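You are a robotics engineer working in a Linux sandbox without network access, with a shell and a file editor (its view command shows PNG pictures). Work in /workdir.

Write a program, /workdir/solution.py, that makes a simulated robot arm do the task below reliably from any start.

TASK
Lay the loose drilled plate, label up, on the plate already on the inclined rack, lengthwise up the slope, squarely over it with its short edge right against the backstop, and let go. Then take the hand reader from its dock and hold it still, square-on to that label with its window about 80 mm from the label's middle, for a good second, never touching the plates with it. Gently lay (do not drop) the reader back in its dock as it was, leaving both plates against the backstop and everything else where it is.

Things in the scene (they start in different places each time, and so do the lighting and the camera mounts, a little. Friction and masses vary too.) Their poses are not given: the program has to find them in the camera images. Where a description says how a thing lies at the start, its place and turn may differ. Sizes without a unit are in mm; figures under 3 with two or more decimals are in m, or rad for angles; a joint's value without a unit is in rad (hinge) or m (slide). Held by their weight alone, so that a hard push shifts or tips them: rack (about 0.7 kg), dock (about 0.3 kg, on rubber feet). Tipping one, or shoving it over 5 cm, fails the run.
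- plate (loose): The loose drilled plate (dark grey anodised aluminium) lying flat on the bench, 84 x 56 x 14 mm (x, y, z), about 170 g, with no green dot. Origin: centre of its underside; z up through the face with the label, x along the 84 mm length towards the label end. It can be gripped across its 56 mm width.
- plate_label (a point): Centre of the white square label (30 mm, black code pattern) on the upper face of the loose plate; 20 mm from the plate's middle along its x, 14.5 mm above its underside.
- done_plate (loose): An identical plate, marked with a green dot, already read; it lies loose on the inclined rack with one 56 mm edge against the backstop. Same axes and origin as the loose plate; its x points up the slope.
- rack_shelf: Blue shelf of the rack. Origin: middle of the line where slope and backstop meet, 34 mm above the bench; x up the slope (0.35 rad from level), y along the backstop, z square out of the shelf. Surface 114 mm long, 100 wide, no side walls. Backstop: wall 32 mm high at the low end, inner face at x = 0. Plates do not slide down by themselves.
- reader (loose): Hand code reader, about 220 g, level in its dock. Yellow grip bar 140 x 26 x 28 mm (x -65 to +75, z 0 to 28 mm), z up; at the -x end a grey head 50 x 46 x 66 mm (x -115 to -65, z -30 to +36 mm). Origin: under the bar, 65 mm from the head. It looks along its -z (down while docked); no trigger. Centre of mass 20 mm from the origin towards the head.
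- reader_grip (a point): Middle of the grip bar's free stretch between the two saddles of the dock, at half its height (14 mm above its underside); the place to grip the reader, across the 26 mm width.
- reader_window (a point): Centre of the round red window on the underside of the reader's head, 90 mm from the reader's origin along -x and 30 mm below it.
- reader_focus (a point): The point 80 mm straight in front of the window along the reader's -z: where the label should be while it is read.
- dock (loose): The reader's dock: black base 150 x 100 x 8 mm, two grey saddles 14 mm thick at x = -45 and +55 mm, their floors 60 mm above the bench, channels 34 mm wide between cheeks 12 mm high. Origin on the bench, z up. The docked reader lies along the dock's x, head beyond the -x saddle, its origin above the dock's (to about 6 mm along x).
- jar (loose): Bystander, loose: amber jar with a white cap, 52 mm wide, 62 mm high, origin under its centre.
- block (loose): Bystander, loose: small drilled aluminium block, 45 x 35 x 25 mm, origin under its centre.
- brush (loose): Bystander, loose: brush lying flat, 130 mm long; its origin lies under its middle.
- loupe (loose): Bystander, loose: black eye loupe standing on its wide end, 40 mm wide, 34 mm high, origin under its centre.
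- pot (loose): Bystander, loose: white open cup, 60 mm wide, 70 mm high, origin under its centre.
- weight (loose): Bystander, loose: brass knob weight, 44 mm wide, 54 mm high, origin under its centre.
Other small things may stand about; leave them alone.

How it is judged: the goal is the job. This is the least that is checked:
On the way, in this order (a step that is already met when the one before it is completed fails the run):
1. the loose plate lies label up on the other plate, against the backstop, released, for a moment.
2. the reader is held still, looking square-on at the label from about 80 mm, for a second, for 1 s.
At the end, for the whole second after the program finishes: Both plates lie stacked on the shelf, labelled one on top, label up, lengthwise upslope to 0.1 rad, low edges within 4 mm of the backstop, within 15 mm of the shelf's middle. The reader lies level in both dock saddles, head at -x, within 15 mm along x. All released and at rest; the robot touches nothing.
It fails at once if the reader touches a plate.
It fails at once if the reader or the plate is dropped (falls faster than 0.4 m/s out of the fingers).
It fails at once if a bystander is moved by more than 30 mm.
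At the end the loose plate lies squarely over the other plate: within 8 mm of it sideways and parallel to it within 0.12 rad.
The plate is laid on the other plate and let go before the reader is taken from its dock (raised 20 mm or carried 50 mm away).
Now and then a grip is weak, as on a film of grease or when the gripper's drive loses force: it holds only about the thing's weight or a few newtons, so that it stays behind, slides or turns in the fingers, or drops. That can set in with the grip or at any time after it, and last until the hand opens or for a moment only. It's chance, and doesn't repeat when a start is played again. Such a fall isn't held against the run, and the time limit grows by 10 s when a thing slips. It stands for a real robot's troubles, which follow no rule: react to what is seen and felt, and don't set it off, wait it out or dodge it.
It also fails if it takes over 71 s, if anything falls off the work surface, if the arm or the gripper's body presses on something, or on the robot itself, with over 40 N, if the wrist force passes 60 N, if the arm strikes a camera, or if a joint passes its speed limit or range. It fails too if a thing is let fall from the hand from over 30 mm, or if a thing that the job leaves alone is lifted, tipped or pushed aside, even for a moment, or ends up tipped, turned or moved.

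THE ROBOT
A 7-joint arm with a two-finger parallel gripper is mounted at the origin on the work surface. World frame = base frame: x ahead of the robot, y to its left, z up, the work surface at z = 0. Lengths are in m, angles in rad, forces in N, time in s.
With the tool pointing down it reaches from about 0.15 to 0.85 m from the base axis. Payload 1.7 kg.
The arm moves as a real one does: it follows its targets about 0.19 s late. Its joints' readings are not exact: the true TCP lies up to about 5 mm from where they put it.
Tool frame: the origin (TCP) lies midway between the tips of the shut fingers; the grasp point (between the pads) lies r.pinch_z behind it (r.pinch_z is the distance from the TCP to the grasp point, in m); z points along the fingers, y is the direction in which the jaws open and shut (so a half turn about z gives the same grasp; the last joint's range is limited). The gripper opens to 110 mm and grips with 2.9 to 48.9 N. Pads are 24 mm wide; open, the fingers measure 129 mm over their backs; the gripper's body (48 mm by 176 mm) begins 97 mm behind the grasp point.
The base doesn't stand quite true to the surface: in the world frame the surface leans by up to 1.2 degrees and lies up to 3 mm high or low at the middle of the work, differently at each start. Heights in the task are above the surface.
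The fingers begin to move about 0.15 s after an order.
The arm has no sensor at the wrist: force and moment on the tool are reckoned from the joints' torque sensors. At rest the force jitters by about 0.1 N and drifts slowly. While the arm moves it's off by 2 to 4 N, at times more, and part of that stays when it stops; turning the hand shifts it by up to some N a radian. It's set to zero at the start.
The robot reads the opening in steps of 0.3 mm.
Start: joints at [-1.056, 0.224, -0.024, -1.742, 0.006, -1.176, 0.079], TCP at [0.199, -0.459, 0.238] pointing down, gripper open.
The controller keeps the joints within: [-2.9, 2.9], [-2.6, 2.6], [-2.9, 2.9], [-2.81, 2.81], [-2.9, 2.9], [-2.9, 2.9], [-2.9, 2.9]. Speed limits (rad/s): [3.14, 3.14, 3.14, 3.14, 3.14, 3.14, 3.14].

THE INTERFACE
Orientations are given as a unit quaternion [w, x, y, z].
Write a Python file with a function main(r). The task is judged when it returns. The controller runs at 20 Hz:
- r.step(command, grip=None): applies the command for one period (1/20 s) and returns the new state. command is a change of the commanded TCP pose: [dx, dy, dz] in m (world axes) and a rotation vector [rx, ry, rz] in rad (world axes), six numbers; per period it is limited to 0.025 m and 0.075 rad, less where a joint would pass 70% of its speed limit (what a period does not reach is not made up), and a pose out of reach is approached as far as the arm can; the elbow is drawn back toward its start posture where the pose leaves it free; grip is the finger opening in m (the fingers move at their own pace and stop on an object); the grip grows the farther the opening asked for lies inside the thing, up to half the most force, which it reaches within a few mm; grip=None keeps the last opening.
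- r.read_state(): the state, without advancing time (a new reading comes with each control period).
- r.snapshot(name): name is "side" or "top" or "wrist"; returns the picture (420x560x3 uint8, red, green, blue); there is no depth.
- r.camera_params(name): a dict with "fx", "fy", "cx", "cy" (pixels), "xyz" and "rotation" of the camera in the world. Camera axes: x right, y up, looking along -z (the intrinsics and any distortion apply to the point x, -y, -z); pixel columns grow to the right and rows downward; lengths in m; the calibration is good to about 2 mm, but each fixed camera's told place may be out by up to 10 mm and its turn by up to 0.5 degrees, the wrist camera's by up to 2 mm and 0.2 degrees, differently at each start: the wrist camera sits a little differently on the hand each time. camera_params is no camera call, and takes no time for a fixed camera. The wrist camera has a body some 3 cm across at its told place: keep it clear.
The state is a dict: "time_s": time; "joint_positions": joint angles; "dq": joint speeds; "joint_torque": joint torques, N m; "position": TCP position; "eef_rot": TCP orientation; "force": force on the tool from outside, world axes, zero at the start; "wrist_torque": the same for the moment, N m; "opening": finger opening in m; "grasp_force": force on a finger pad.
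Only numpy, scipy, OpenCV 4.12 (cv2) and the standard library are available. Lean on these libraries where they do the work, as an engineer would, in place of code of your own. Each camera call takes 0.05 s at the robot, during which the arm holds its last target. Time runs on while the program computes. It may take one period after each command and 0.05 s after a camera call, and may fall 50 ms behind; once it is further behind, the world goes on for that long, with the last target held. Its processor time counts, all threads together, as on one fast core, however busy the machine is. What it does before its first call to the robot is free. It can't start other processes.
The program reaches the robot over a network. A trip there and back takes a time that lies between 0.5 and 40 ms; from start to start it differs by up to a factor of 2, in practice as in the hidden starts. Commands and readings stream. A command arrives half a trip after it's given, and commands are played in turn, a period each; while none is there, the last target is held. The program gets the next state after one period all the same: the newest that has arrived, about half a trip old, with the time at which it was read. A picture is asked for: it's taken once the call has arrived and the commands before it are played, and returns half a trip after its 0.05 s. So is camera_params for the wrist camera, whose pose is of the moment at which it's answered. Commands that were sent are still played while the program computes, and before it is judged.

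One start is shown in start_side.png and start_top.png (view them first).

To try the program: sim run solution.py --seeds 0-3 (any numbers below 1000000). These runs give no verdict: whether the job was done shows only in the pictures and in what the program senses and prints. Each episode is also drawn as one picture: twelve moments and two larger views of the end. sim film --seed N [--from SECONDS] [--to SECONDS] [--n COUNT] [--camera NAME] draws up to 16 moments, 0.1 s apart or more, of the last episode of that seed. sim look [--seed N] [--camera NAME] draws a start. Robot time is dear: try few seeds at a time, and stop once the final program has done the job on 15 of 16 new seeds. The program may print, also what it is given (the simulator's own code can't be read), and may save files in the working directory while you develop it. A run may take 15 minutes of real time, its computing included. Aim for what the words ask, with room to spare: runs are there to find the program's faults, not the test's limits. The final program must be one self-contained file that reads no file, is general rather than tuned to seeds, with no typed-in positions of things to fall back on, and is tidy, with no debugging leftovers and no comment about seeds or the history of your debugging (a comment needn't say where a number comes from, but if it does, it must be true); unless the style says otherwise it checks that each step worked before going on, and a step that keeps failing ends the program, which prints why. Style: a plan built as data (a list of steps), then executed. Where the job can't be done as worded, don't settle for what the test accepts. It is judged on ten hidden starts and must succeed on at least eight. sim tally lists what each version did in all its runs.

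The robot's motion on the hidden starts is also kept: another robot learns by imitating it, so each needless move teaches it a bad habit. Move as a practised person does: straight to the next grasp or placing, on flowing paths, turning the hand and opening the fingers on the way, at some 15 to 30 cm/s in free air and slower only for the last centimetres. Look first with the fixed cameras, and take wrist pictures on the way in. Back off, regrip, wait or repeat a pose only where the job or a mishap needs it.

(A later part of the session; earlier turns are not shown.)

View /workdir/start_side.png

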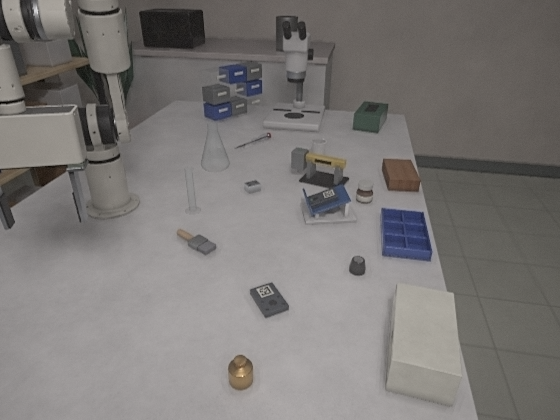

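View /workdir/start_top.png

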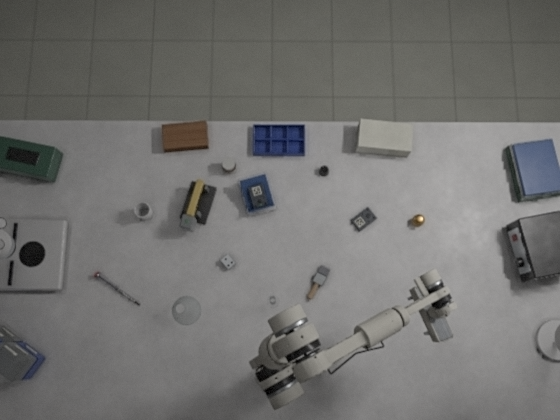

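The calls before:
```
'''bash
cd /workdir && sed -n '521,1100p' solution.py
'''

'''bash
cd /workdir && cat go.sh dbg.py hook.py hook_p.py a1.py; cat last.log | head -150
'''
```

```text
    length = np.maximum(np.linalg.norm(d[:, :3], axis=1), TURN_LENGTH * turning)
    bend = np.linalg.norm(np.diff(d[:, :3] / length[:, None], axis=0), axis=1) / length[1:]
    speed[1:-1] = np.minimum(speed[1:-1], np.sqrt(1.5 * ACCELERATION / (bend + 1e-9)))
    speed[0] = 0
    for k in range(1, len(speed)):
        speed[k] = min(speed[k], np.sqrt(speed[k - 1] ** 2 + 2 * ACCELERATION * length[k - 1]))
    for k in range(len(speed) - 2, -1, -1):
        speed[k] = min(speed[k], np.sqrt(speed[k + 1] ** 2 + 2 * ACCELERATION * length[k]))
    return points, np.r_[0, np.cumsum(2 * length / (speed[1:] + speed[:-1]))]


class Arm:
    """Moves the hand frame along timed paths, minds the grip, and takes wrist pictures on the way."""

    def __init__(self, r):
        self.r = r
        self.history = deque([r.read_state()], maxlen=12)
        self.lens = r.camera_params("wrist")
        self.mount = inv(self.hand) @ camera_pose(self.lens)
        self.target = coordinates(self.hand)
        self.grip = None
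        self.carrying = None  # width of the thing in the fingers
        self.wary = None      # a function that tells whether a weak grip is a reason to break off

    @property
    def state(self):
        return self.history[-1]

    @property
    def hand(self):
        return pose_from_quat(self.state["position"], self.state["eef_rot"]) @ FLIP

    @property
    def goal(self):
        return from_coordinates(self.target)

    @property
    def lead(self):
        """What has been commanded and not yet travelled."""
        return self.target[:3] - self.state["position"]

    def note(self, state):
        if state["time_s"] > self.state["time_s"] + 1e-4:
            self.history.append(state)

    def at_rest(self):
        return np.linalg.norm(self.history[-2]["position"] - self.state["position"]) < 0.3 * MM

    def resisted(self, direction, force):
        """Has the force against a direction just risen? Its level is of no use: it drifts by newtons."""
        felt = [-state["force"] @ direction for state in self.history]
        return felt[-1] - np.median(felt[-8:-1]) > force

    def send(self, q):
        """One period towards the coordinates q, within what the controller passes on whole."""
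        step = q - self.target
        twist = step[3] - (wrist_middle(q) - wrist_middle(self.target))
        step /= max(1.0, np.linalg.norm(step[:3]) / 0.021, np.linalg.norm(step[3:]) / 0.074, abs(twist) / 0.075)
        rotation = rotvec_of(from_coordinates(self.target + step) @ inv(self.goal))
        self.target = self.target + step
        self.note(self.r.step(np.r_[step[:3], rotation], self.grip))
        if self.carrying and self.state["opening"] < self.carrying - 0.004:
            self.carrying, self.grip = None, self.carrying + CLEARANCE
            self.abort("it slipped out of the fingers")
        if self.carrying and self.wary and self.state["grasp_force"] < WEAK and self.wary():
            self.abort("the grip has gone weak")

    def halt(self, direction):
        """Take back the lead in a direction."""
        q = self.target - np.r_[direction * max(self.lead @ direction, 0), 0, 0, 0]
        while np.abs(q - self.target).max() > 1e-6:
            self.send(q)

    def abort(self, why):
        """Fail the step. A rise or a descent is stopped short; a level move runs out by itself."""
        self.wary = None
        if abs(unit(self.lead)[2]) > 0.7:
            self.halt(unit(self.lead))
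        raise Failure(why)

    def resync(self):
        """The controller drops what a period cannot reach. That shows at rest, and the target is put right."""
        place, angles = offset(self.goal, self.hand)
        free = self.at_rest() and np.linalg.norm(self.state["force"]) < 10
        lost = free and (np.linalg.norm(place) > 2.5 or np.linalg.norm(angles) > 0.005)
        if lost:
            self.target = coordinates(self.hand, self.target[3])
        return lost

    def hold(self, seconds, until=lambda: False):
        """Stay put until a condition is met; False if the time runs out first."""
        for _ in range(round(seconds / PERIOD)):
            if until():
                return True
            self.send(self.target)
        return until()

    def glide(self, route, look=None, at=(), feel=None):
        """Follow the vias of route() without stopping. Returns True if that ended on contact.

        look(picture) is called at the path lengths `at` (mm; negative ones count back from the end),
        and the rest of the path is bent towards wherever route() ends after it.
        feel = (N, mm) stops the hand where such a force meets it on that last stretch of the path.
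        """
        vias = route()
        path, times = plan_path(self.target, vias)
        run = np.r_[0, np.cumsum(np.linalg.norm(np.diff(path[:, :3], axis=0), axis=1))] / MM
        due = sorted(np.interp([s if s > 0 else run[-1] + s for s in at if abs(s) < run[-1]], run, times))
        heading = unit(path[-1, :3] - path[-2, :3])
        end = times[-1] + (CATCH_UP if vias[-1].speed == CREEP else 0)
        now, looked, pace = 0.0, -1.0, 1.0
        while now < end or np.abs(path[-1] - self.target).max() > 1e-6:
            # Ease off while a joint runs fast. Otherwise, as the target stands still during
            # a picture, let the periods on either side of it make up for that.
            fastest = np.abs(self.state["dq"]).max()
            pace = np.clip(pace * (1.2 / max(fastest, 0.6)) ** 0.3, 0.4, 1)
            soon = bool(due) and due[0] < now + PERIOD
            now += PERIOD * (1.3 if (soon or now - looked < 2.5 * PERIOD) and fastest < 0.75 else pace)
            self.send(np.array([np.interp(now, times, column) for column in path.T]))
            here = np.interp(now, times, run)
            if feel and run[-1] - here < feel[1] and self.resisted(heading, feel[0]):
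                self.halt(heading)
                return True
            if self.resisted(unit(self.lead), BUMP):
                self.halt(unit(self.lead))
                self.abort("the hand bumped into something")
            if soon:
                looked, due = now, [t for t in due if t > now + 2 * PERIOD]
                look(self.picture())
                ramp = np.clip((run - here) / (0.5 * (run[-1] - here) + 1e-6), 0, 1)
                ramp[-1] = 1
                path += ramp[:, None] * (coordinates(route()[-1].pose, path[-1, 3]) - path[-1])
        return False

    def move(self, *vias, feel=None):
        return self.glide(lambda: vias, feel=feel)

    def close(self, width):
        """Grip a thing of a known width, firmly."""
        self.grip = width - 0.015
        firm = self.hold(1.0, lambda: min(self.history[k]["grasp_force"] for k in (-2, -1)) > FIRM)
        self.resync()
        if not firm or abs(self.state["opening"] - width) > 0.004:
            raise Failure(f"no firm grip: {self.state['grasp_force']:.0f} N at {self.state['opening'] / MM:.0f} mm")
        self.carrying = width

    def release(self, width):
        self.carrying, self.wary, self.grip = None, None, width + CLEARANCE
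        if not self.hold(1.5, lambda: self.state["opening"] > width + CLEARANCE / 2):
            raise Failure("the fingers do not open")
        self.resync()

    def picture(self):
        """A wrist picture, with the pose that the moving hand had when it was taken."""
        image = self.r.snapshot("wrist")
        self.note(self.r.read_state())
        times = [state["time_s"] for state in self.history]
        taken = max(times[-1] - EXPOSURE, times[0])
        places = CubicSpline(times, [state["position"] for state in self.history])
        turns = Slerp(times, Rotation.from_quat([state["eef_rot"] for state in self.history], scalar_first=True))
        hand = pose(places(taken), turns(taken).as_rotvec()) @ FLIP
        return Picture(image, self.lens, hand @ self.mount, self.own_solids(hand), hand)

    def own_solids(self, hand):
        """The gripper's body, its fingers and their carriages as boxes."""
        half = self.state["opening"] / 2 / MM
        boxes = [(hand, (-24, -88, 116), (24, 88, 160))]
        for side in (hand, hand @ turn(yaw=np.pi)):
            boxes += [(side, (-13, half, -1), (13, half + 11, 110)), (side, (-20, half + 3, 92), (20, half + 45, 110))]
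        return [(T, np.multiply(lo, MM), np.multiply(hi, MM)) for T, lo, hi in boxes]

    def overview(self):
        """Pictures from the fixed cameras, the top one first."""
        shots = [(self.r.snapshot(name), self.r.camera_params(name)) for name in ("top", "side")]
        self.note(self.r.read_state())
        return [Picture(image, params, camera_pose(params)) for image, params in shots]


# ---------------------------------------------------------------- what is known of the scene

class Scene:
    """The poses of "plate", "shelf", "reader" and "dock", and of the thing in the fingers."""

    def __init__(self):
        self.at = {}
        self.seen = set()      # those that the wrist camera has measured
        self.astray = set()    # those that have been let go of, and so may lie askew
        self.top_error = None  # what takes a pose found with the top camera to the true one
        self.done_on_shelf = shift(x=42)
        self.in_hand = None    # the held thing in the hand frame
        self.last_fit = None   # the same, as fitted when it was last known not to have slid

    @property
    def done(self):
        """The plate that lies on the rack from the start."""
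        return self.at["shelf"] @ self.done_on_shelf

    def sight(self, picture, name, model, others=(), least=40, reach=36):
        """Measure a thing near where it is thought to be. False if the picture does not show it."""
        guess = self.at[name]
        if len(picture.outline(model, guess, others).points) < least:
            return False
        narrow, wide = ([guess], 8, 2), (spun(guess, np.linspace(-0.1, 0.1, 5)), reach, 3)
        for attempt in ([narrow] if name in self.seen else []) + [wide]:
            start = picture.search(model, *attempt, others=others)[1]
            prior = levelled(guess, -SLOPE if guess[2, 0] > SLOPE / 2 else 0)
            fit = picture.fit(model, start, STANDING, others, prior=prior)
            if name in self.astray:
                askew = picture.fit(model, start, ANYHOW, others)
                if askew.support > fit.support + 0.08 or np.linalg.norm(offset(fit.pose, askew.pose)[1]) > 0.12:
                    fit = best_fit(fit, askew)
            if fit.support > SUPPORT and fit.count >= least:
                if self.top_error is None:
                    # The top camera's error is nearly the same for everything that it finds.
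                    self.top_error = pose(np.r_[(fit.pose - guess)[:2, 3], 0])
                    self.at = {other: self.top_error @ T for other, T in self.at.items()}
                self.at[name] = fit.pose
                self.seen.add(name)
                return True
        return False

    def sight_plate(self, picture):
        return self.sight(picture, "plate", PLATE_FACE if "plate" in self.astray else PLATE)

    def sight_rack(self, picture, plate):
        """Measure the shelf and, if the loose plate at pose `plate` does not hide it, the plate on the shelf."""
        others = solids(PLATE, plate)
        if not self.sight(picture, "shelf", SHELF, others + solids(PLATE, self.done), 30):
            return False
        if len(picture.outline(PLATE_FACE, self.done, others).points) >= 45:
            start = picture.search(PLATE_FACE, [self.done], 8, others=others)[1]
            fit = picture.fit(PLATE_FACE, start, ON_SHELF, others, (5, 3, 2), prior=self.done)
            if fit.support > SUPPORT:
                place, angles = offset(self.at["shelf"], fit.pose)
                self.done_on_shelf = shift(42, place[1]) @ turn(yaw=angles[2])
        return True

    def sight_reader(self, picture):
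        """Measure the reader and, if it lies there, the dock. False unless the reader is the right way up."""
        before = self.at["reader"]
        if not self.sight(picture, "reader", READER):
            return False
        reader = self.at["reader"]
        if "dock" not in self.seen and "reader" not in self.astray:
            self.at["dock"] = reader @ inv(before) @ self.at["dock"]
        if apart(reader, self.at["dock"]) < 40:
            self.sight(picture, "dock", DOCK, solids(READER, reader), reach=12)
        place, angles = offset(self.at["dock"] @ DOCKED, reader)
        if np.hypot(*place[:2]) < 20 and abs(place[2]) < 5 and np.abs(angles[:2]).max() < 0.06:
            # It rests in the saddles, and the dock's wide base gives the better height.
            self.at["reader"] = self.at["dock"] @ shift(*place[:2]) @ DOCKED @ turn(yaw=angles[2])
            return True
        above_bench = offset(self.at["dock"], reader)[0][2]
        return above_bench > 9 and picture.is_green(reader, READER_LAMP) is not False

    def find_reader_close_up(self, picture):
        guesses = (self.at["reader"], find_reader([picture], [DOCKED, UPRIGHT])[1])
        fit = best_fit(*(picture.fit(READER, T, ANYHOW, reaches=(9, 7, 5, 3, 2)) for T in guesses))
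        return fit.pose if fit.support > 0.75 and fit.count > 40 else None

    def sight_gripped(self, picture, name, model):
        """Note how a thing sits in the fingers that have just closed on it.

        They centre it, so a sideways offset is the camera mount's. Returns the correction for that.
        """
        start = picture.search(model, [self.at[name] @ shift(z=z) for z in (0, -2.5, 2.5, -5, 5)], 6)[1]
        fit = picture.fit(model, start, GRIPPED, prior=self.at[name])
        if fit.support < SUPPORT:
            raise Failure(f"the {name} is not where it should be in the fingers")
        centring = shift(y=-offset(picture.hand, fit.pose)[0][1])
        self.in_hand = centring @ inv(picture.hand) @ fit.pose
        self.last_fit = centring @ inv(picture.hand) @ picture.fit(model, fit.pose, SLIDING).pose
        self.at[name] = picture.hand @ self.in_hand
        return centring

    def has_slid(self, picture, model):
        """Follow the held thing in the fingers. True if it has moved in them."""
        expected = picture.hand @ self.last_fit
        fit = picture.fit(model, expected, SLIDING)
        if fit.support < 0.82:
            pivots = [picture.hand @ shift(z=10 - drop) @ turn(pitch=angle) @ shift(z=-10) @ self.last_fit
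                      for angle in np.linspace(-0.9, 0.9, 13) for drop in (0, 5, 11, 18)]
            start = picture.search(model, pivots, 0, width=4)[1]
            fit = best_fit(fit, picture.fit(model, start, SLIDING, reaches=(10, 7, 5, 3, 2)))
        moved = np.abs(picture.across(picture.outline(model, expected), fit.pose)).max(initial=0)
        slid = fit.support > SUPPORT and moved > 3
        if slid:
            self.in_hand = self.in_hand @ inv(expected) @ fit.pose
            self.last_fit = inv(picture.hand) @ fit.pose
        return slid

    def stack_error(self):
        return offset(self.done @ shift(z=14), self.at["plate"])

    def is_stacked(self):
        (gap, sideways, height), angles = self.stack_error()
        return abs(gap) < 2.5 and abs(sideways) < 4 and abs(height) < 5 and np.linalg.norm(angles) < 0.06

    def docking_error(self):
        return offset(self.at["dock"] @ DOCKED, self.at["reader"])

    def is_docked(self):
        (along, sideways, height), angles = self.docking_error()
        return abs(along) < 11 and abs(sideways) < 5.5 and abs(height) < 6 and np.abs(angles).max() < 0.1


# ---------------------------------------------------------------- the job

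TRAVEL_HEIGHT = 0.15  # of the fingertips: clear of the docked reader, with a plate in the hand
READER_HEIGHT = 0.17  # the same with the reader's head hanging below them
PLATE_WIDTH, BAR_WIDTH = 0.056, 0.026
READER_FOCUS = shift(x=-90, z=-110)
READING_TIME = 1.4


def describe(error):
    place, angles = error
    return f"{place[0]:.1f} mm along, {place[1]:.1f} mm sideways, {place[2]:.1f} mm up, {np.linalg.norm(angles):.2f} rad"


class Job:
    """The steps of the job and the ways back from a mishap."""

    def __init__(self, r):
        self.arm, self.scene = Arm(r), Scene()
        self.reader_in_dock = None  # as it was at the start
        self.label_read = False

    @property
    def held(self):
        return self.arm.hand @ self.scene.in_hand

    # ---- moves that the steps share

    def way_out(self, height=TRAVEL_HEIGHT):
        """Back along the fingers and up to the travel height, unless the hand is there already."""
        here = self.arm.goal
        return [Via(raised(here @ shift(z=40), height), FAST, 0.07)] if here[2, 3] < height - 0.01 else []

    def pick(self, name, model, width, grasp, sight):
        """Bring the fingers around a thing, measuring it on the way in, and grip it."""
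        arm, scene, sightings = self.arm, self.scene, []
        place, angles = offset(grasp(), arm.goal)
        above = np.hypot(*place[:2]) < 10 + 0.2 * place[2] and np.linalg.norm(angles) < 0.2
        start = self.way_out()

        def route():
            T = grasp()
            if above:
                return [Via(T @ shift(z=0.4 * max(place[2], 0)), FAST, 0.02), Via(T, NEAR)]
            over = raised(T @ shift(z=100), TRAVEL_HEIGHT + 0.01)
            return start + [Via(over, FAST, 0.08), Via(T @ shift(z=18)), Via(T, NEAR)]

        def look(picture):
            arm.grip = width + CLEARANCE
            sightings.append(sight(picture))
            if not any(sightings) and np.linalg.norm(offset(grasp(), arm.goal)[0]) < 70:
                arm.abort(f"the wrist camera does not show the {name}")

        scene.in_hand = None
        if arm.glide(route, look, (-115, -42), feel=(9, 20)):
            raise Failure("the fingers met something on the way in")
        arm.close(width)
        arm.mount = scene.sight_gripped(arm.picture(), name, model) @ arm.mount

    def set_down(self, seat, start, height, look=None, at=(), speed=FAST):
        """From `height` mm above the pose seat(), lower the held thing until it is felt to rest there.

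        In a weak grip it slides up the fingers instead, so the descent ends a little past the seat.
        """
        stages = [(height, speed, 0.6 * height * MM)] + [
            (z, min(speed, most), 0) for z, most in ((22, FAST), (4.5, NEAR), (-4, CREEP)) if z < height]

        def route():
            return start + [Via(seat() @ shift(z=z) @ inv(self.scene.in_hand), *how) for z, *how in stages]

        self.arm.glide(route, look, at, feel=(3.5, 11))

    def let_go(self, name, width):
        self.scene.at[name] = self.held
        self.scene.astray.add(name)
        self.arm.release(width)

    # ---- the steps

    def survey(self):
        views = self.arm.overview()
        found = {"shelf": find_rack(views), "reader": find_reader(views, [DOCKED])}
        found["plate"] = find_plate(views, [found["shelf"][1] @ shift(x=50), found["reader"][1]])
        for name, (score, T) in found.items():
            if score < LIKELY:
                raise Failure(f"the fixed cameras do not show the {name}")
            self.scene.at[name] = T
        self.scene.at["dock"] = self.scene.at["reader"] @ inv(DOCKED)

    def grip_plate(self):
        scene = self.scene
        # Tilting the hand over a rack near the base would straighten the wrist,
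        # so there a part of the tilt is taken at the grip instead.
        pitch = np.interp(np.hypot(*scene.done[:2, 3]), (0.46, 0.55), (0.17, 0))
        tips_clear = shift(z=4 + 9 * pitch) @ turn(pitch=pitch)
        self.arm.grip = PLATE_WIDTH + CLEARANCE
        self.pick("plate", PLATE_FACE, PLATE_WIDTH, lambda: scene.at["plate"] @ tips_clear, scene.sight_plate)

    def plate_landing(self):
        """The plate comes down a little way up the slope, clear of the backstop."""
        return self.scene.done @ shift(x=4, z=14)

    def lay_plate(self):
        arm, scene = self.arm, self.scene
        on_rack = apart(scene.at["plate"], scene.done) < 60

        def over_start():
            return not on_rack and apart(self.held, scene.at["plate"]) < 12

        def look(picture):
            if scene.has_slid(picture, PLATE_FACE) and over_start():
                arm.abort("the plate slides in the fingers")
            scene.sight_rack(picture, picture.hand @ scene.in_hand)
            if "shelf" not in scene.seen and np.linalg.norm(offset(self.plate_landing(), self.held)[0]) < 80:
                arm.abort("the wrist camera does not show the rack")

        arm.wary = over_start
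        start, height = ([Via(arm.goal @ shift(z=28), FAST, 0.01)], 28) if on_rack else (self.way_out(), 95)
        self.set_down(self.plate_landing, start, height, look, (25, -205, -145, -32))
        gap = offset(scene.done, self.held)[0][0]
        home = pose(-scene.at["shelf"][:3, 0] * (gap + 0.8) * MM) @ arm.goal
        arm.move(Via(home, CREEP), feel=(4.5, np.inf))
        self.let_go("plate", PLATE_WIDTH)

    def check_stack(self):
        scene, picture = self.scene, self.arm.picture()
        if not (scene.sight_plate(picture) and scene.sight_rack(picture, scene.at["plate"])):
            raise Failure("the plate is not seen on the rack")
        if not scene.is_stacked():
            raise Failure(f"the plate is off its place by {describe(scene.stack_error())}")
        print(f"The plate is stacked, to within {describe(scene.stack_error())}.")

    def grip_reader(self):
        scene = self.scene

        def grasp():
            """Deep in the fingers and near the centre of mass, but clear of the saddle next to that."""
            along = scene.docking_error()[0][0] if apart(scene.at["dock"], scene.at["reader"]) < 40 else 0
            return scene.at["reader"] @ shift(x=max(-19, -20 - along), z=-7)

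        def sight(picture):
            found = scene.sight_reader(picture)
            seated.append(scene.is_docked())
            return found

        seated = [scene.is_docked()]
        self.pick("reader", READER_BAR, BAR_WIDTH, grasp, sight)
        along, _, height = scene.docking_error()[0]
        if seated[-1]:
            # The saddles are at the height at which the reader has been gripped.
            scene.at["dock"] = scene.at["dock"] @ shift(z=height)
        if self.reader_in_dock is None:
            self.reader_in_dock = shift(x=np.clip(along, -6, 6)) @ DOCKED

    def read_label(self):
        arm, scene = self.arm, self.scene
        label = scene.at["plate"] @ shift(*LABEL_CENTRE)
        reading, start = Via(label @ inv(READER_FOCUS) @ inv(scene.in_hand)), self.way_out(READER_HEIGHT)

        def look(picture):
            if scene.has_slid(picture, READER_BAR):
                arm.abort("the reader slides in the fingers")

        arm.wary = lambda: True
        arm.glide(lambda: start + [reading], look, (25, 100, -70))
        arm.hold(0.8, arm.at_rest)
        if arm.resync():
            arm.move(reading)
            arm.hold(0.8, arm.at_rest)
        aim = offset(label, self.held @ READER_FOCUS)
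        if np.linalg.norm(aim[0]) > 6 or np.linalg.norm(aim[1]) > 0.05:
            raise Failure(f"the reader is off the label by {describe(aim)}")
        finished = arm.state["time_s"] + READING_TIME
        while arm.state["time_s"] < finished:
            arm.hold(2 * PERIOD)
            look(arm.picture())
        arm.wary, self.label_read = None, True
        print(f"The reader was held on the label, to within {describe(aim)}.")

    def dock_reader(self):
        scene = self.scene
        self.set_down(lambda: scene.at["dock"] @ self.reader_in_dock, self.way_out(READER_HEIGHT), 120,
                      lambda picture: scene.has_slid(picture, READER_BAR), (-140, -45))
        self.let_go("reader", BAR_WIDTH)

    def withdraw(self):
        self.arm.move(Via(self.arm.goal @ shift(z=75)))
        self.arm.hold(0.6, self.arm.at_rest)

    def check_dock(self):
        scene = self.scene
        if not scene.sight_reader(self.arm.picture()):
            raise Failure("the reader is not seen in the dock")
        if not scene.is_docked():
            raise Failure(f"the reader is off its place by {describe(scene.docking_error())}")
        print(f"The reader is docked, off the dock's middle by {describe(scene.docking_error())}.")

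    # ---- when a step is called for

    def always(self):
        return True

    def is_carrying(self):
        return self.arm.carrying is not None

    def plate_is_wanted(self):
        return not self.scene.is_stacked()

    def reader_is_wanted(self):
        return not (self.label_read and self.scene.is_docked())

    def label_is_unread(self):
        return not self.label_read

    def hand_is_low(self):
        return self.arm.goal[2, 3] < self.scene.at["reader"][2, 3] + 0.05

    # ---- after a mishap

    def put_back(self, model, seat):
        """Lower a thing onto a seat below it. It may be sliding out, so first see where it is by now."""
        self.arm.hold(0.25)
        self.scene.has_slid(self.arm.picture(), model)
        height = offset(seat, self.held)[0][2]
        if height > 2.5:
            self.set_down(lambda: seat, [], height, speed=GINGERLY if height < 45 else NEAR)

    def look_for(self, name, width, close_up, sight, from_afar, least_score):
        """Open the fingers and find a thing again: from here, from higher up, then with the fixed cameras."""
        arm, scene = self.arm, self.scene
        arm.release(width)
        arm.hold(0.3)
        scene.astray.add(name)
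        high = levelled(raised(arm.goal, 0.26))
        aside = high.copy()
        aside[:2, 3] = 0.28 * unit(high[:2, 3])
        for viewpoint in (None, high, aside):
            if viewpoint is not None:
                arm.move(*self.way_out(), Via(viewpoint))
                arm.hold(0.6, arm.at_rest)
            if viewpoint is not aside:
                picture = arm.picture()
                if (T := close_up(picture)) is not None:
                    scene.at[name] = T
                    scene.seen.add(name)
                    if sight(picture):
                        return
            if viewpoint is not None:
                score, T = from_afar(arm.overview())
                if score > least_score:
                    scene.at[name] = T if scene.top_error is None else scene.top_error @ T
                    scene.seen.discard(name)
                    return
        raise Failure(f"the {name} is nowhere to be seen the right way up, and I cannot turn it over")

    def recover_plate(self):
        scene = self.scene
        if self.is_carrying() and scene.in_hand is not None:
            with suppress(Failure):
                nearer = min(scene.at["plate"], self.plate_landing(), key=lambda seat: apart(seat, self.held))
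                self.put_back(PLATE_FACE, nearer)
        self.look_for("plate", PLATE_WIDTH, find_plate_close_up, scene.sight_plate,
                      lambda views: find_plate(views, [scene.done]), CERTAIN)

    def recover_reader(self):
        scene = self.scene
        if self.is_carrying() and scene.in_hand is not None:
            with suppress(Failure):
                if apart(self.held, scene.at["reader"]) < 12:
                    self.put_back(READER_BAR, scene.at["reader"])
                else:
                    self.dock_reader()
        self.look_for("reader", BAR_WIDTH, scene.find_reader_close_up, scene.sight_reader,
                      lambda views: find_reader(views, [DOCKED, UPRIGHT]), 0.55)
```

```text
cat solution.py dbg.py ${HOOK:-hook.py} > dev.py; sim run dev.py --seeds $1 > last.log; cat last.log >> all.log
grep -vE '^      \.|drawn|printed' last.log


def _wrap(cls, name, fmt):
    f = getattr(cls, name)
    def g(self, *a, **k):
        pre = fmt(self, a, None, None); out = f(self, *a, **k); fmt(self, a, out, (pre,)); return out
    setattr(cls, name, g)
_J = []
def _t(): return round(_J[0].arm.state['time_s'], 2)
_wrap(Job, '__init__', lambda s, a, o, p: p and _J.append(s))
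def _s(s, a, o, p):
    if not p: return s.at[a[1]]
    print('  .', _t(), a[1], o, *[x.round(3) for x in offset(p[0], s.at[a[1]])], _F[-1][1:])
_F = []
_wrap(Picture, 'fit', lambda s, a, o, p: p and _F.append((0, round(float(o.support), 2), o.count)))
_wrap(Scene, 'sight', _s)
def _h(s, a, o, p):
    if not p: return s.in_hand
    print('SLID' if o else '  . held', _t(), *[x.round(3) for x in offset(p[0], s.in_hand)], _F[-1][1:])
_wrap(Scene, 'has_slid', _h)
_wrap(Scene, 'sight_rack', lambda s, a, o, p: p and print('  . done_y', round(s.done_on_shelf[1, 3] * 1000, 2)))
_wrap(Arm, 'resync', lambda s, a, o, p: (o and print('RESYNC', _t(), *[x.round(3) for x in p[0]])) if p else offset(s.goal, s.hand))
_wrap(Job, 'set_down', lambda s, a, o, p: p and print('touch', _t(), *[x.round(3) for x in offset(a[0](), s.held)]))
_wrap(Job, 'look_for', lambda s, a, o, p: p and print('FOUND', _t(), a[0], coordinates(s.scene.at[a[0]], 0).round(3)))


import pickle as _pk, time as _tm
_main = main
class _Rec:
    def __init__(s, r): s.r, s.log, s.pics, s.pinch_z = r, [], [], r.pinch_z
    def step(s, c, g=None):
        st = s.r.step(c, g); s.log.append((np.array(c), g, st)); return st
    def read_state(s): return s.r.read_state()
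    def camera_params(s, n): return s.r.camera_params(n)
    def snapshot(s, n):
        im = s.r.snapshot(n); s.pics.append([n, im, s.r.read_state()]); return im
_cams = []
_init = Picture.__init__
def _pinit(self, image, params, camera, *a, **k):
    _init(self, image, params, camera, *a, **k); _cams.append((params, camera, self.occluders))
Picture.__init__ = _pinit
def _summary(rec):
    ev, on = [], False
    for c, g, s in rec.log:
        shut = g is not None and (abs(g - .041) < 1e-6 or abs(g - .011) < 1e-6)
        on = shut and (on or s['grasp_force'] > 20)
        if on and s['grasp_force'] < 20: ev.append((round(s['time_s'], 2), round(s['grasp_force'], 1), round(s['opening'] * 1000, 1)))
    if ev: print('LOWFORCE', len(ev), ev[:4], ev[-3:])
def main(r):
    rec = _Rec(r)
    try: _main(rec)
    finally:
        end = [r.snapshot('top'), r.snapshot('side')]
        key = '%.0f_%d' % (r.camera_params('top')['xyz'][0] * 1e6, len(rec.log))
        _summary(rec)
        print('rec', key)
        with open('data/r_%s.pkl' % key, 'wb') as f: _pk.dump(dict(log=rec.log, pics=rec.pics, cams=_cams, end=end), f)
SHUT=.041; WHEN=[22,30,38,46]


import pickle as _pk, time as _tm
_main = main
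class _Rec:
    def __init__(s, r): s.r, s.log, s.pics, s.pinch_z = r, [], [], r.pinch_z
    def step(s, c, g=None):
        if not hasattr(s, 'n'): s.n = 0; s.when = WHEN[int(s.r.camera_params('top')['xyz'][0] * 1e6) % len(WHEN)]
        if g is not None and abs(g - SHUT) < 1e-6 and (s.n or s.log[-1][2]['grasp_force'] > 20):
            s.n += 1
            if s.n == s.when: print('INJECT', s.log[-1][2]['time_s'], s.log[-1][2]['position'])
            if s.when <= s.n < s.when + 4: g = SHUT + 0.018
        st = s.r.step(c, g); s.log.append((np.array(c), g, st)); return st
    def read_state(s): return s.r.read_state()
    def camera_params(s, n): return s.r.camera_params(n)
    def snapshot(s, n):
        im = s.r.snapshot(n); s.pics.append([n, im, s.r.read_state()]); return im
_cams = []
_init = Picture.__init__
def _pinit(self, image, params, camera, *a, **k):
    _init(self, image, params, camera, *a, **k); _cams.append((params, camera, self.occluders))
Picture.__init__ = _pinit
def _summary(rec):
    ev, on = [], False
    for c, g, s in rec.log:
        shut = g is not None and (abs(g - .041) < 1e-6 or abs(g - .011) < 1e-6)
        on = shut and (on or s['grasp_force'] > 20)
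        if on and s['grasp_force'] < 20: ev.append((round(s['time_s'], 2), round(s['grasp_force'], 1), round(s['opening'] * 1000, 1)))
    if ev: print('LOWFORCE', len(ev), ev[:4], ev[-3:])
def main(r):
    rec = _Rec(r)
    try: _main(rec)
    finally:
        end = [r.snapshot('top'), r.snapshot('side')]
        key = '%.0f_%d' % (r.camera_params('top')['xyz'][0] * 1e6, len(rec.log))
        _summary(rec)
        print('rec', key)
        with open('data/r_%s.pkl' % key, 'wb') as f: _pk.dump(dict(log=rec.log, pics=rec.pics, cams=_cams, end=end), f)
import pickle,sys,numpy as np
from scipy.spatial.transform import Rotation as Rot
np.set_printoptions(precision=2,suppress=True,linewidth=220)
d=pickle.load(open('data/r_%s.pkl'%sys.argv[1],'rb')); a,b=map(float,sys.argv[2:4])
p=d['log'][0][2]['position'].copy()
for c,g,s in d['log']:
    p=p+c[:3]
    if a<=s['time_s']<=b:
        R=Rot.from_quat(s['eef_rot'],scalar_first=True)
        if len(sys.argv)>4: print('%.3f'%s['time_s'],c[:3]*1000,c[3:]*100,s['dq'],s['joint_positions'])
        else: print('%.3f'%s['time_s'],R.inv().apply(c[:3]*1000),R.inv().apply(p-s['position'])*1000,'F',R.inv().apply(s['force']),'M',R.inv().apply(s['wrist_torque']),'%.1f %.1f'%(s['opening']*1000,s['grasp_force']))
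seed 107: ran (21.58 s, 0.28 s of it while the program computed)
  peaks (forces smoothed over 0.04 s; joint_speed as a share of its limit): {'wrist_N': 12.94, 'joint_speed': 0.2}
  printed:
      . 3.89 plate True [25.652 -4.625 -6.45 ] [-0.    -0.001  0.037] (0.85, 132)
      . 4.22 plate True [-0.971  1.026 -1.259] [ 0.003 -0.003 -0.002] (0.92, 132)
      . held 5.53 [-0. -0.  0.] [-0.  0.  0.] (0.97, 88)
      . 5.53 shelf False [0. 0. 0.] [ 0. -0.  0.] (0.97, 88)
      . done_y 0.0
      . held 7.31 [-0. -0.  0.] [-0.  0.  0.] (0.92, 88)
      . 7.31 shelf True [  0.894 -11.939  -9.179] [0.003 0.001 0.016] (0.97, 33)
      . done_y 0.0
      . held 7.54 [-0. -0.  0.] [-0.  0.  0.] (0.93, 88)
      . 7.54 shelf True [0.245 2.478 5.51 ] [ 0.01   0.004 -0.007] (0.91, 44)
      . done_y 4.29
      . held 8.18 [-0. -0.  0.] [-0.  0.  0.] (0.95, 88)
      . 8.18 shelf True [0.571 2.645 1.362] [-0.01  -0.004  0.011] (1.0, 44)
      . done_y 4.29
    touch 8.97 [ 0.763 -0.64   0.189] [-0.001 -0.002  0.   ]
      . 10.11 plate True [0.139 0.1   1.117] [0.003 0.006 0.001] (0.94, 88)
      . 10.11 shelf True [-0.512 -0.426  1.196] [-0.001 -0.     0.001] (0.98, 63)
      . done_y 4.29
    The plate is stacked, to within 0.1 mm along, 0.4 mm sideways, 0.4 mm up, 0.01 rad.
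      . 11.44 reader True [ 1.731 -1.682 -2.906] [ 0.002 -0.002  0.037] (0.76, 86)
      . 11.44 dock True [-0.568  2.017 -1.182] [-0.004  0.003  0.013] (0.94, 64)
      . 11.82 reader True [ 0.721 -2.112  1.02 ] [ 0.002  0.004 -0.001] (1.0, 107)
      . 11.82 dock True [ 0.99  -2.29  -0.323] [ 0.002  0.001 -0.003] (0.91, 64)
      . held 13.12 [-0.  0.  0.] [-0. -0. -0.] (0.91, 34)
      . held 13.46 [-0.  0.  0.] [-0. -0. -0.] (0.94, 34)
      . held 14.09 [-0.  0.  0.] [-0. -0. -0.] (0.94, 33)
      . held 15.07 [-0.  0.  0.] [-0. -0. -0.] (0.97, 34)
      . held 15.25 [-0.  0.  0.] [-0. -0. -0.] (0.97, 33)
      . held 15.43 [-0.  0.  0.] [-0. -0. -0.] (0.97, 34)
      . held 15.61 [-0.  0.  0.] [-0. -0. -0.] (0.97, 34)
      . held 15.79 [-0.  0.  0.] [-0. -0. -0.] (0.97, 33)
      . held 15.97 [-0.  0.  0.] [-0. -0. -0.] (0.97, 33)
      . held 16.16 [-0.  0.  0.] [-0. -0. -0.] (0.97, 34)
      . held 16.33 [-0.  0.  0.] [-0. -0. -0.] (0.97, 34)
    The reader was held on the label, to within 0.0 mm along, 0.9 mm sideways, 0.2 mm up, 0.00 rad.
      . held 17.36 [-0.  0.  0.] [-0. -0. -0.] (1.0, 33)
      . held 17.79 [-0.  0.  0.] [-0. -0. -0.] (0.97, 33)
    touch 18.74 [ 0.171 -0.48  -0.012] [-0.001 -0.001  0.   ]
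      . 20.12 reader True [ 0.112 -0.033 -1.541] [ 0.001  0.006 -0.004] (0.96, 107)
      . 20.12 dock True [-0.088  0.181 -2.785] [-0.001  0.001  0.002] (0.89, 65)
    The reader is docked, off the dock's middle by 0.1 mm along, -0.7 mm sideways, -0.0 mm up, 0.01 rad.
    The job is done.
    rec 119570_353
seed 108: ran (24.02 s, 0.24 s of it while the program computed)
  peaks (forces smoothed over 0.04 s; joint_speed as a share of its limit): {'wrist_N': 12.8, 'joint_speed': 0.5}
  printed:
      . 3.73 plate True [-10.481  -3.705   4.436] [-0.001  0.005 -0.029] (0.96, 132)
      . 4.05 plate True [-0.421  0.082 -1.539] [ 0.001  0.003 -0.   ] (0.95, 132)
      . held 5.37 [ 0. -0.  0.] [ 0. -0. -0.] (0.93, 88)
      . 5.37 shelf False [0. 0. 0.] [0. 0. 0.] (0.93, 88)
      . done_y 0.0
      . held 8.24 [ 0. -0.  0.] [ 0. -0. -0.] (0.91, 88)
      . 8.24 shelf True [ 5.258 -0.739 -6.669] [ 0.022 -0.002 -0.008] (0.85, 75)
      . done_y 5.63
      . held 8.62 [ 0. -0.  0.] [ 0. -0. -0.] (0.91, 88)
      . 8.62 shelf True [0.259 0.268 1.076] [-0.014 -0.002  0.009] (0.89, 72)
      . done_y 4.19
      . held 9.39 [ 0. -0.  0.] [ 0. -0. -0.] (0.92, 88)
      . 9.39 shelf True [-0.569 -0.705  0.858] [-0.007  0.003  0.003] (1.0, 46)
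      . done_y 4.19
    touch 10.29 [ 0.769 -1.    -0.394] [-0.001 -0.002  0.   ]
      . 11.43 plate True [-0.767  0.035 -1.067] [ 0.002 -0.002 -0.004] (0.92, 88)
      . 11.43 shelf True [-0.37  -0.368 -1.212] [ 0.004 -0.007 -0.002] (0.97, 63)
      . done_y 4.19
    The plate is stacked, to within -0.6 mm along, 0.6 mm sideways, 0.1 mm up, 0.00 rad.
      . 13.16 reader True [ 4.047  3.748 -1.488] [ 0.002 -0.001  0.016] (0.72, 64)
      . 13.16 dock True [ 2.449 -0.597  0.736] [-0.006 -0.001  0.017] (0.95, 66)
      . 13.53 reader True [-1.043 -2.58  -0.1  ] [ 0.002 -0.009 -0.009] (1.0, 107)
      . 13.53 dock True [-0.648 -2.032 -0.825] [ 0.004 -0.003 -0.005] (0.8, 71)
      . held 14.84 [-0. -0.  0.] [-0.  0. -0.] (0.87, 31)
      . held 15.18 [-0. -0.  0.] [-0.  0. -0.] (0.88, 32)
      . held 16.2 [-0. -0.  0.] [-0.  0. -0.] (0.85, 33)
      . held 17.12 [-0. -0.  0.] [-0.  0. -0.] (0.93, 30)
      . held 17.3 [-0. -0.  0.] [-0.  0. -0.] (0.93, 30)
      . held 17.48 [-0. -0.  0.] [-0.  0. -0.] (0.97, 30)
      . held 17.67 [-0. -0.  0.] [-0.  0. -0.] (0.93, 30)
      . held 17.84 [-0. -0.  0.] [-0.  0. -0.] (0.97, 30)
      . held 18.02 [-0. -0.  0.] [-0.  0. -0.] (0.93, 30)
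      . held 18.19 [-0. -0.  0.] [-0.  0. -0.] (0.93, 30)
      . held 18.38 [-0. -0.  0.] [-0.  0. -0.] (0.93, 30)
    The reader was held on the label, to within 0.2 mm along, 0.8 mm sideways, 0.5 mm up, 0.00 rad.
      . held 19.76 [-0. -0.  0.] [-0.  0. -0.] (0.94, 31)
      . held 20.23 [-0. -0.  0.] [-0.  0. -0.] (0.88, 33)
    touch 21.18 [ 0.171 -0.431 -0.095] [-0.001 -0.002  0.   ]
      . 22.56 reader True [ 0.072 -0.315 -0.786] [-0.001 -0.001 -0.003] (1.0, 107)
      . 22.56 dock True [ 2.05   0.008 -1.186] [ 0.001  0.003 -0.004] (0.81, 69)
    The reader is docked, off the dock's middle by -4.7 mm along, -0.7 mm sideways, 0.0 mm up, 0.00 rad.
    The job is done.
    rec 97338_404
seed 109: ran (25.64 s, 0.23 s of it while the program computed)
  peaks (forces smoothed over 0.04 s; joint_speed as a share of its limit): {'wrist_N': 13.09, 'joint_speed': 0.3}
  printed:
      . 3.43 plate True [ 20.559 -17.284   1.374] [-0.001  0.001  0.006] (0.86, 132)
      . 3.76 plate True [-0.453  0.856  1.535] [-0.001  0.002 -0.   ] (0.9, 132)
      . held 5.08 [0. 0. 0.] [ 0. -0.  0.] (0.97, 88)
      . 5.08 shelf False [0. 0. 0.] [0. 0. 0.] (0.97, 88)
      . done_y 0.0
      . held 6.2 [0. 0. 0.] [ 0. -0.  0.] (0.86, 88)
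      . 6.2 shelf False [0. 0. 0.] [0. 0. 0.] (0.86, 88)
      . done_y 0.0
      . held 6.73 [0. 0. 0.] [ 0. -0.  0.] (0.99, 88)
      . 6.73 shelf True [ 1.957 -2.038  4.221] [ 0.006 -0.001 -0.004] (0.98, 48)
      . done_y 4.7
      . held 7.57 [0. 0. 0.] [ 0. -0.  0.] (0.93, 88)
      . 7.57 shelf True [-0.219 -0.359  2.319] [-0.007  0.     0.006] (1.0, 46)
      . done_y 4.7
    touch 8.47 [ 0.604 -0.471 -0.873] [-0.    -0.002  0.   ]
      . 9.59 plate True [-0.595 -0.056 -0.939] [-0.003 -0.002 -0.001] (0.97, 88)
      . 9.59 shelf True [-0.62  -0.16  -1.465] [-0.01  -0.006 -0.003] (1.0, 65)
      . done_y 4.7
    The plate is stacked, to within -0.2 mm along, -0.1 mm sideways, 0.2 mm up, 0.01 rad.
      . 12.28 reader True [-2.948 -0.176 -7.756] [-0.002 -0.009  0.048] (0.83, 83)
      . 12.28 dock True [ 0.017 -1.747  0.575] [-0.005  0.011  0.019] (0.85, 73)
      . 12.66 reader True [ 0.476 -0.287  0.064] [ 0.004 -0.014  0.001] (0.93, 107)
      . 12.66 dock True [ 0.203  0.011 -0.538] [ 0.008 -0.004 -0.002] (0.83, 70)
      . held 13.97 [0. 0. 0.] [ 0. -0. -0.] (1.0, 31)
      . held 14.3 [0. 0. 0.] [ 0. -0. -0.] (1.0, 30)
      . held 16.32 [0. 0. 0.] [ 0. -0. -0.] (1.0, 34)
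      . held 17.56 [0. 0. 0.] [ 0. -0. -0.] (0.94, 34)
      . held 17.74 [0. 0. 0.] [ 0. -0. -0.] (1.0, 34)
      . held 17.92 [0. 0. 0.] [ 0. -0. -0.] (0.94, 34)
      . held 18.1 [0. 0. 0.] [ 0. -0. -0.] (0.94, 34)
      . held 18.28 [0. 0. 0.] [ 0. -0. -0.] (0.97, 34)
      . held 18.46 [0. 0. 0.] [ 0. -0. -0.] (0.94, 34)
      . held 18.64 [0. 0. 0.] [ 0. -0. -0.] (0.97, 34)
      . held 18.82 [0. 0. 0.] [ 0. -0. -0.] (0.97, 34)
    The reader was held on the label, to within 1.1 mm along, 0.2 mm sideways, 0.1 mm up, 0.00 rad.
      . held 21.25 [0. 0. 0.] [ 0. -0. -0.] (1.0, 32)
      . held 21.68 [0. 0. 0.] [ 0. -0. -0.] (1.0, 30)
    touch 22.68 [ 0.252 -0.191 -0.125] [ 0.    -0.002  0.   ]
      . 24.17 reader True [ 0.227 -0.403  0.422] [-0.004 -0.009  0.002] (0.93, 107)
      . 24.17 dock True [-0.108 -0.285 -0.175] [-0.001  0.     0.   ] (0.8, 69)
    The reader is docked, off the dock's middle by 0.2 mm along, -0.4 mm sideways, 0.0 mm up, 0.00 rad.
    The job is done.
    rec 101993_435
seed 110: ran (26.16 s, 0.24 s of it while the program computed)
  peaks (forces smoothed over 0.04 s; joint_speed as a share of its limit): {'wrist_N': 11.84, 'joint_speed': 0.28}
  printed:
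      . 4.1 plate True [-20.149 -20.487   2.676] [-0.007  0.001  0.022] (0.89, 122)
      . 4.42 plate True [0.435 1.169 1.557] [ 0.002  0.001 -0.003] (0.99, 132)
      . held 5.74 [-0.  0.  0.] [ 0.  0. -0.] (0.94, 88)
      . 5.74 shelf False [ 0.  0. -0.] [0. 0. 0.] (0.94, 88)
      . done_y 0.0
      . held 7.67 [-0.  0.  0.] [ 0.  0. -0.] (0.95, 88)
      . 7.67 shelf False [ 0.  0. -0.] [0. 0. 0.] (0.95, 88)
      . done_y 0.0
      . held 8.05 [-0.  0.  0.] [ 0.  0. -0.] (0.93, 88)
```

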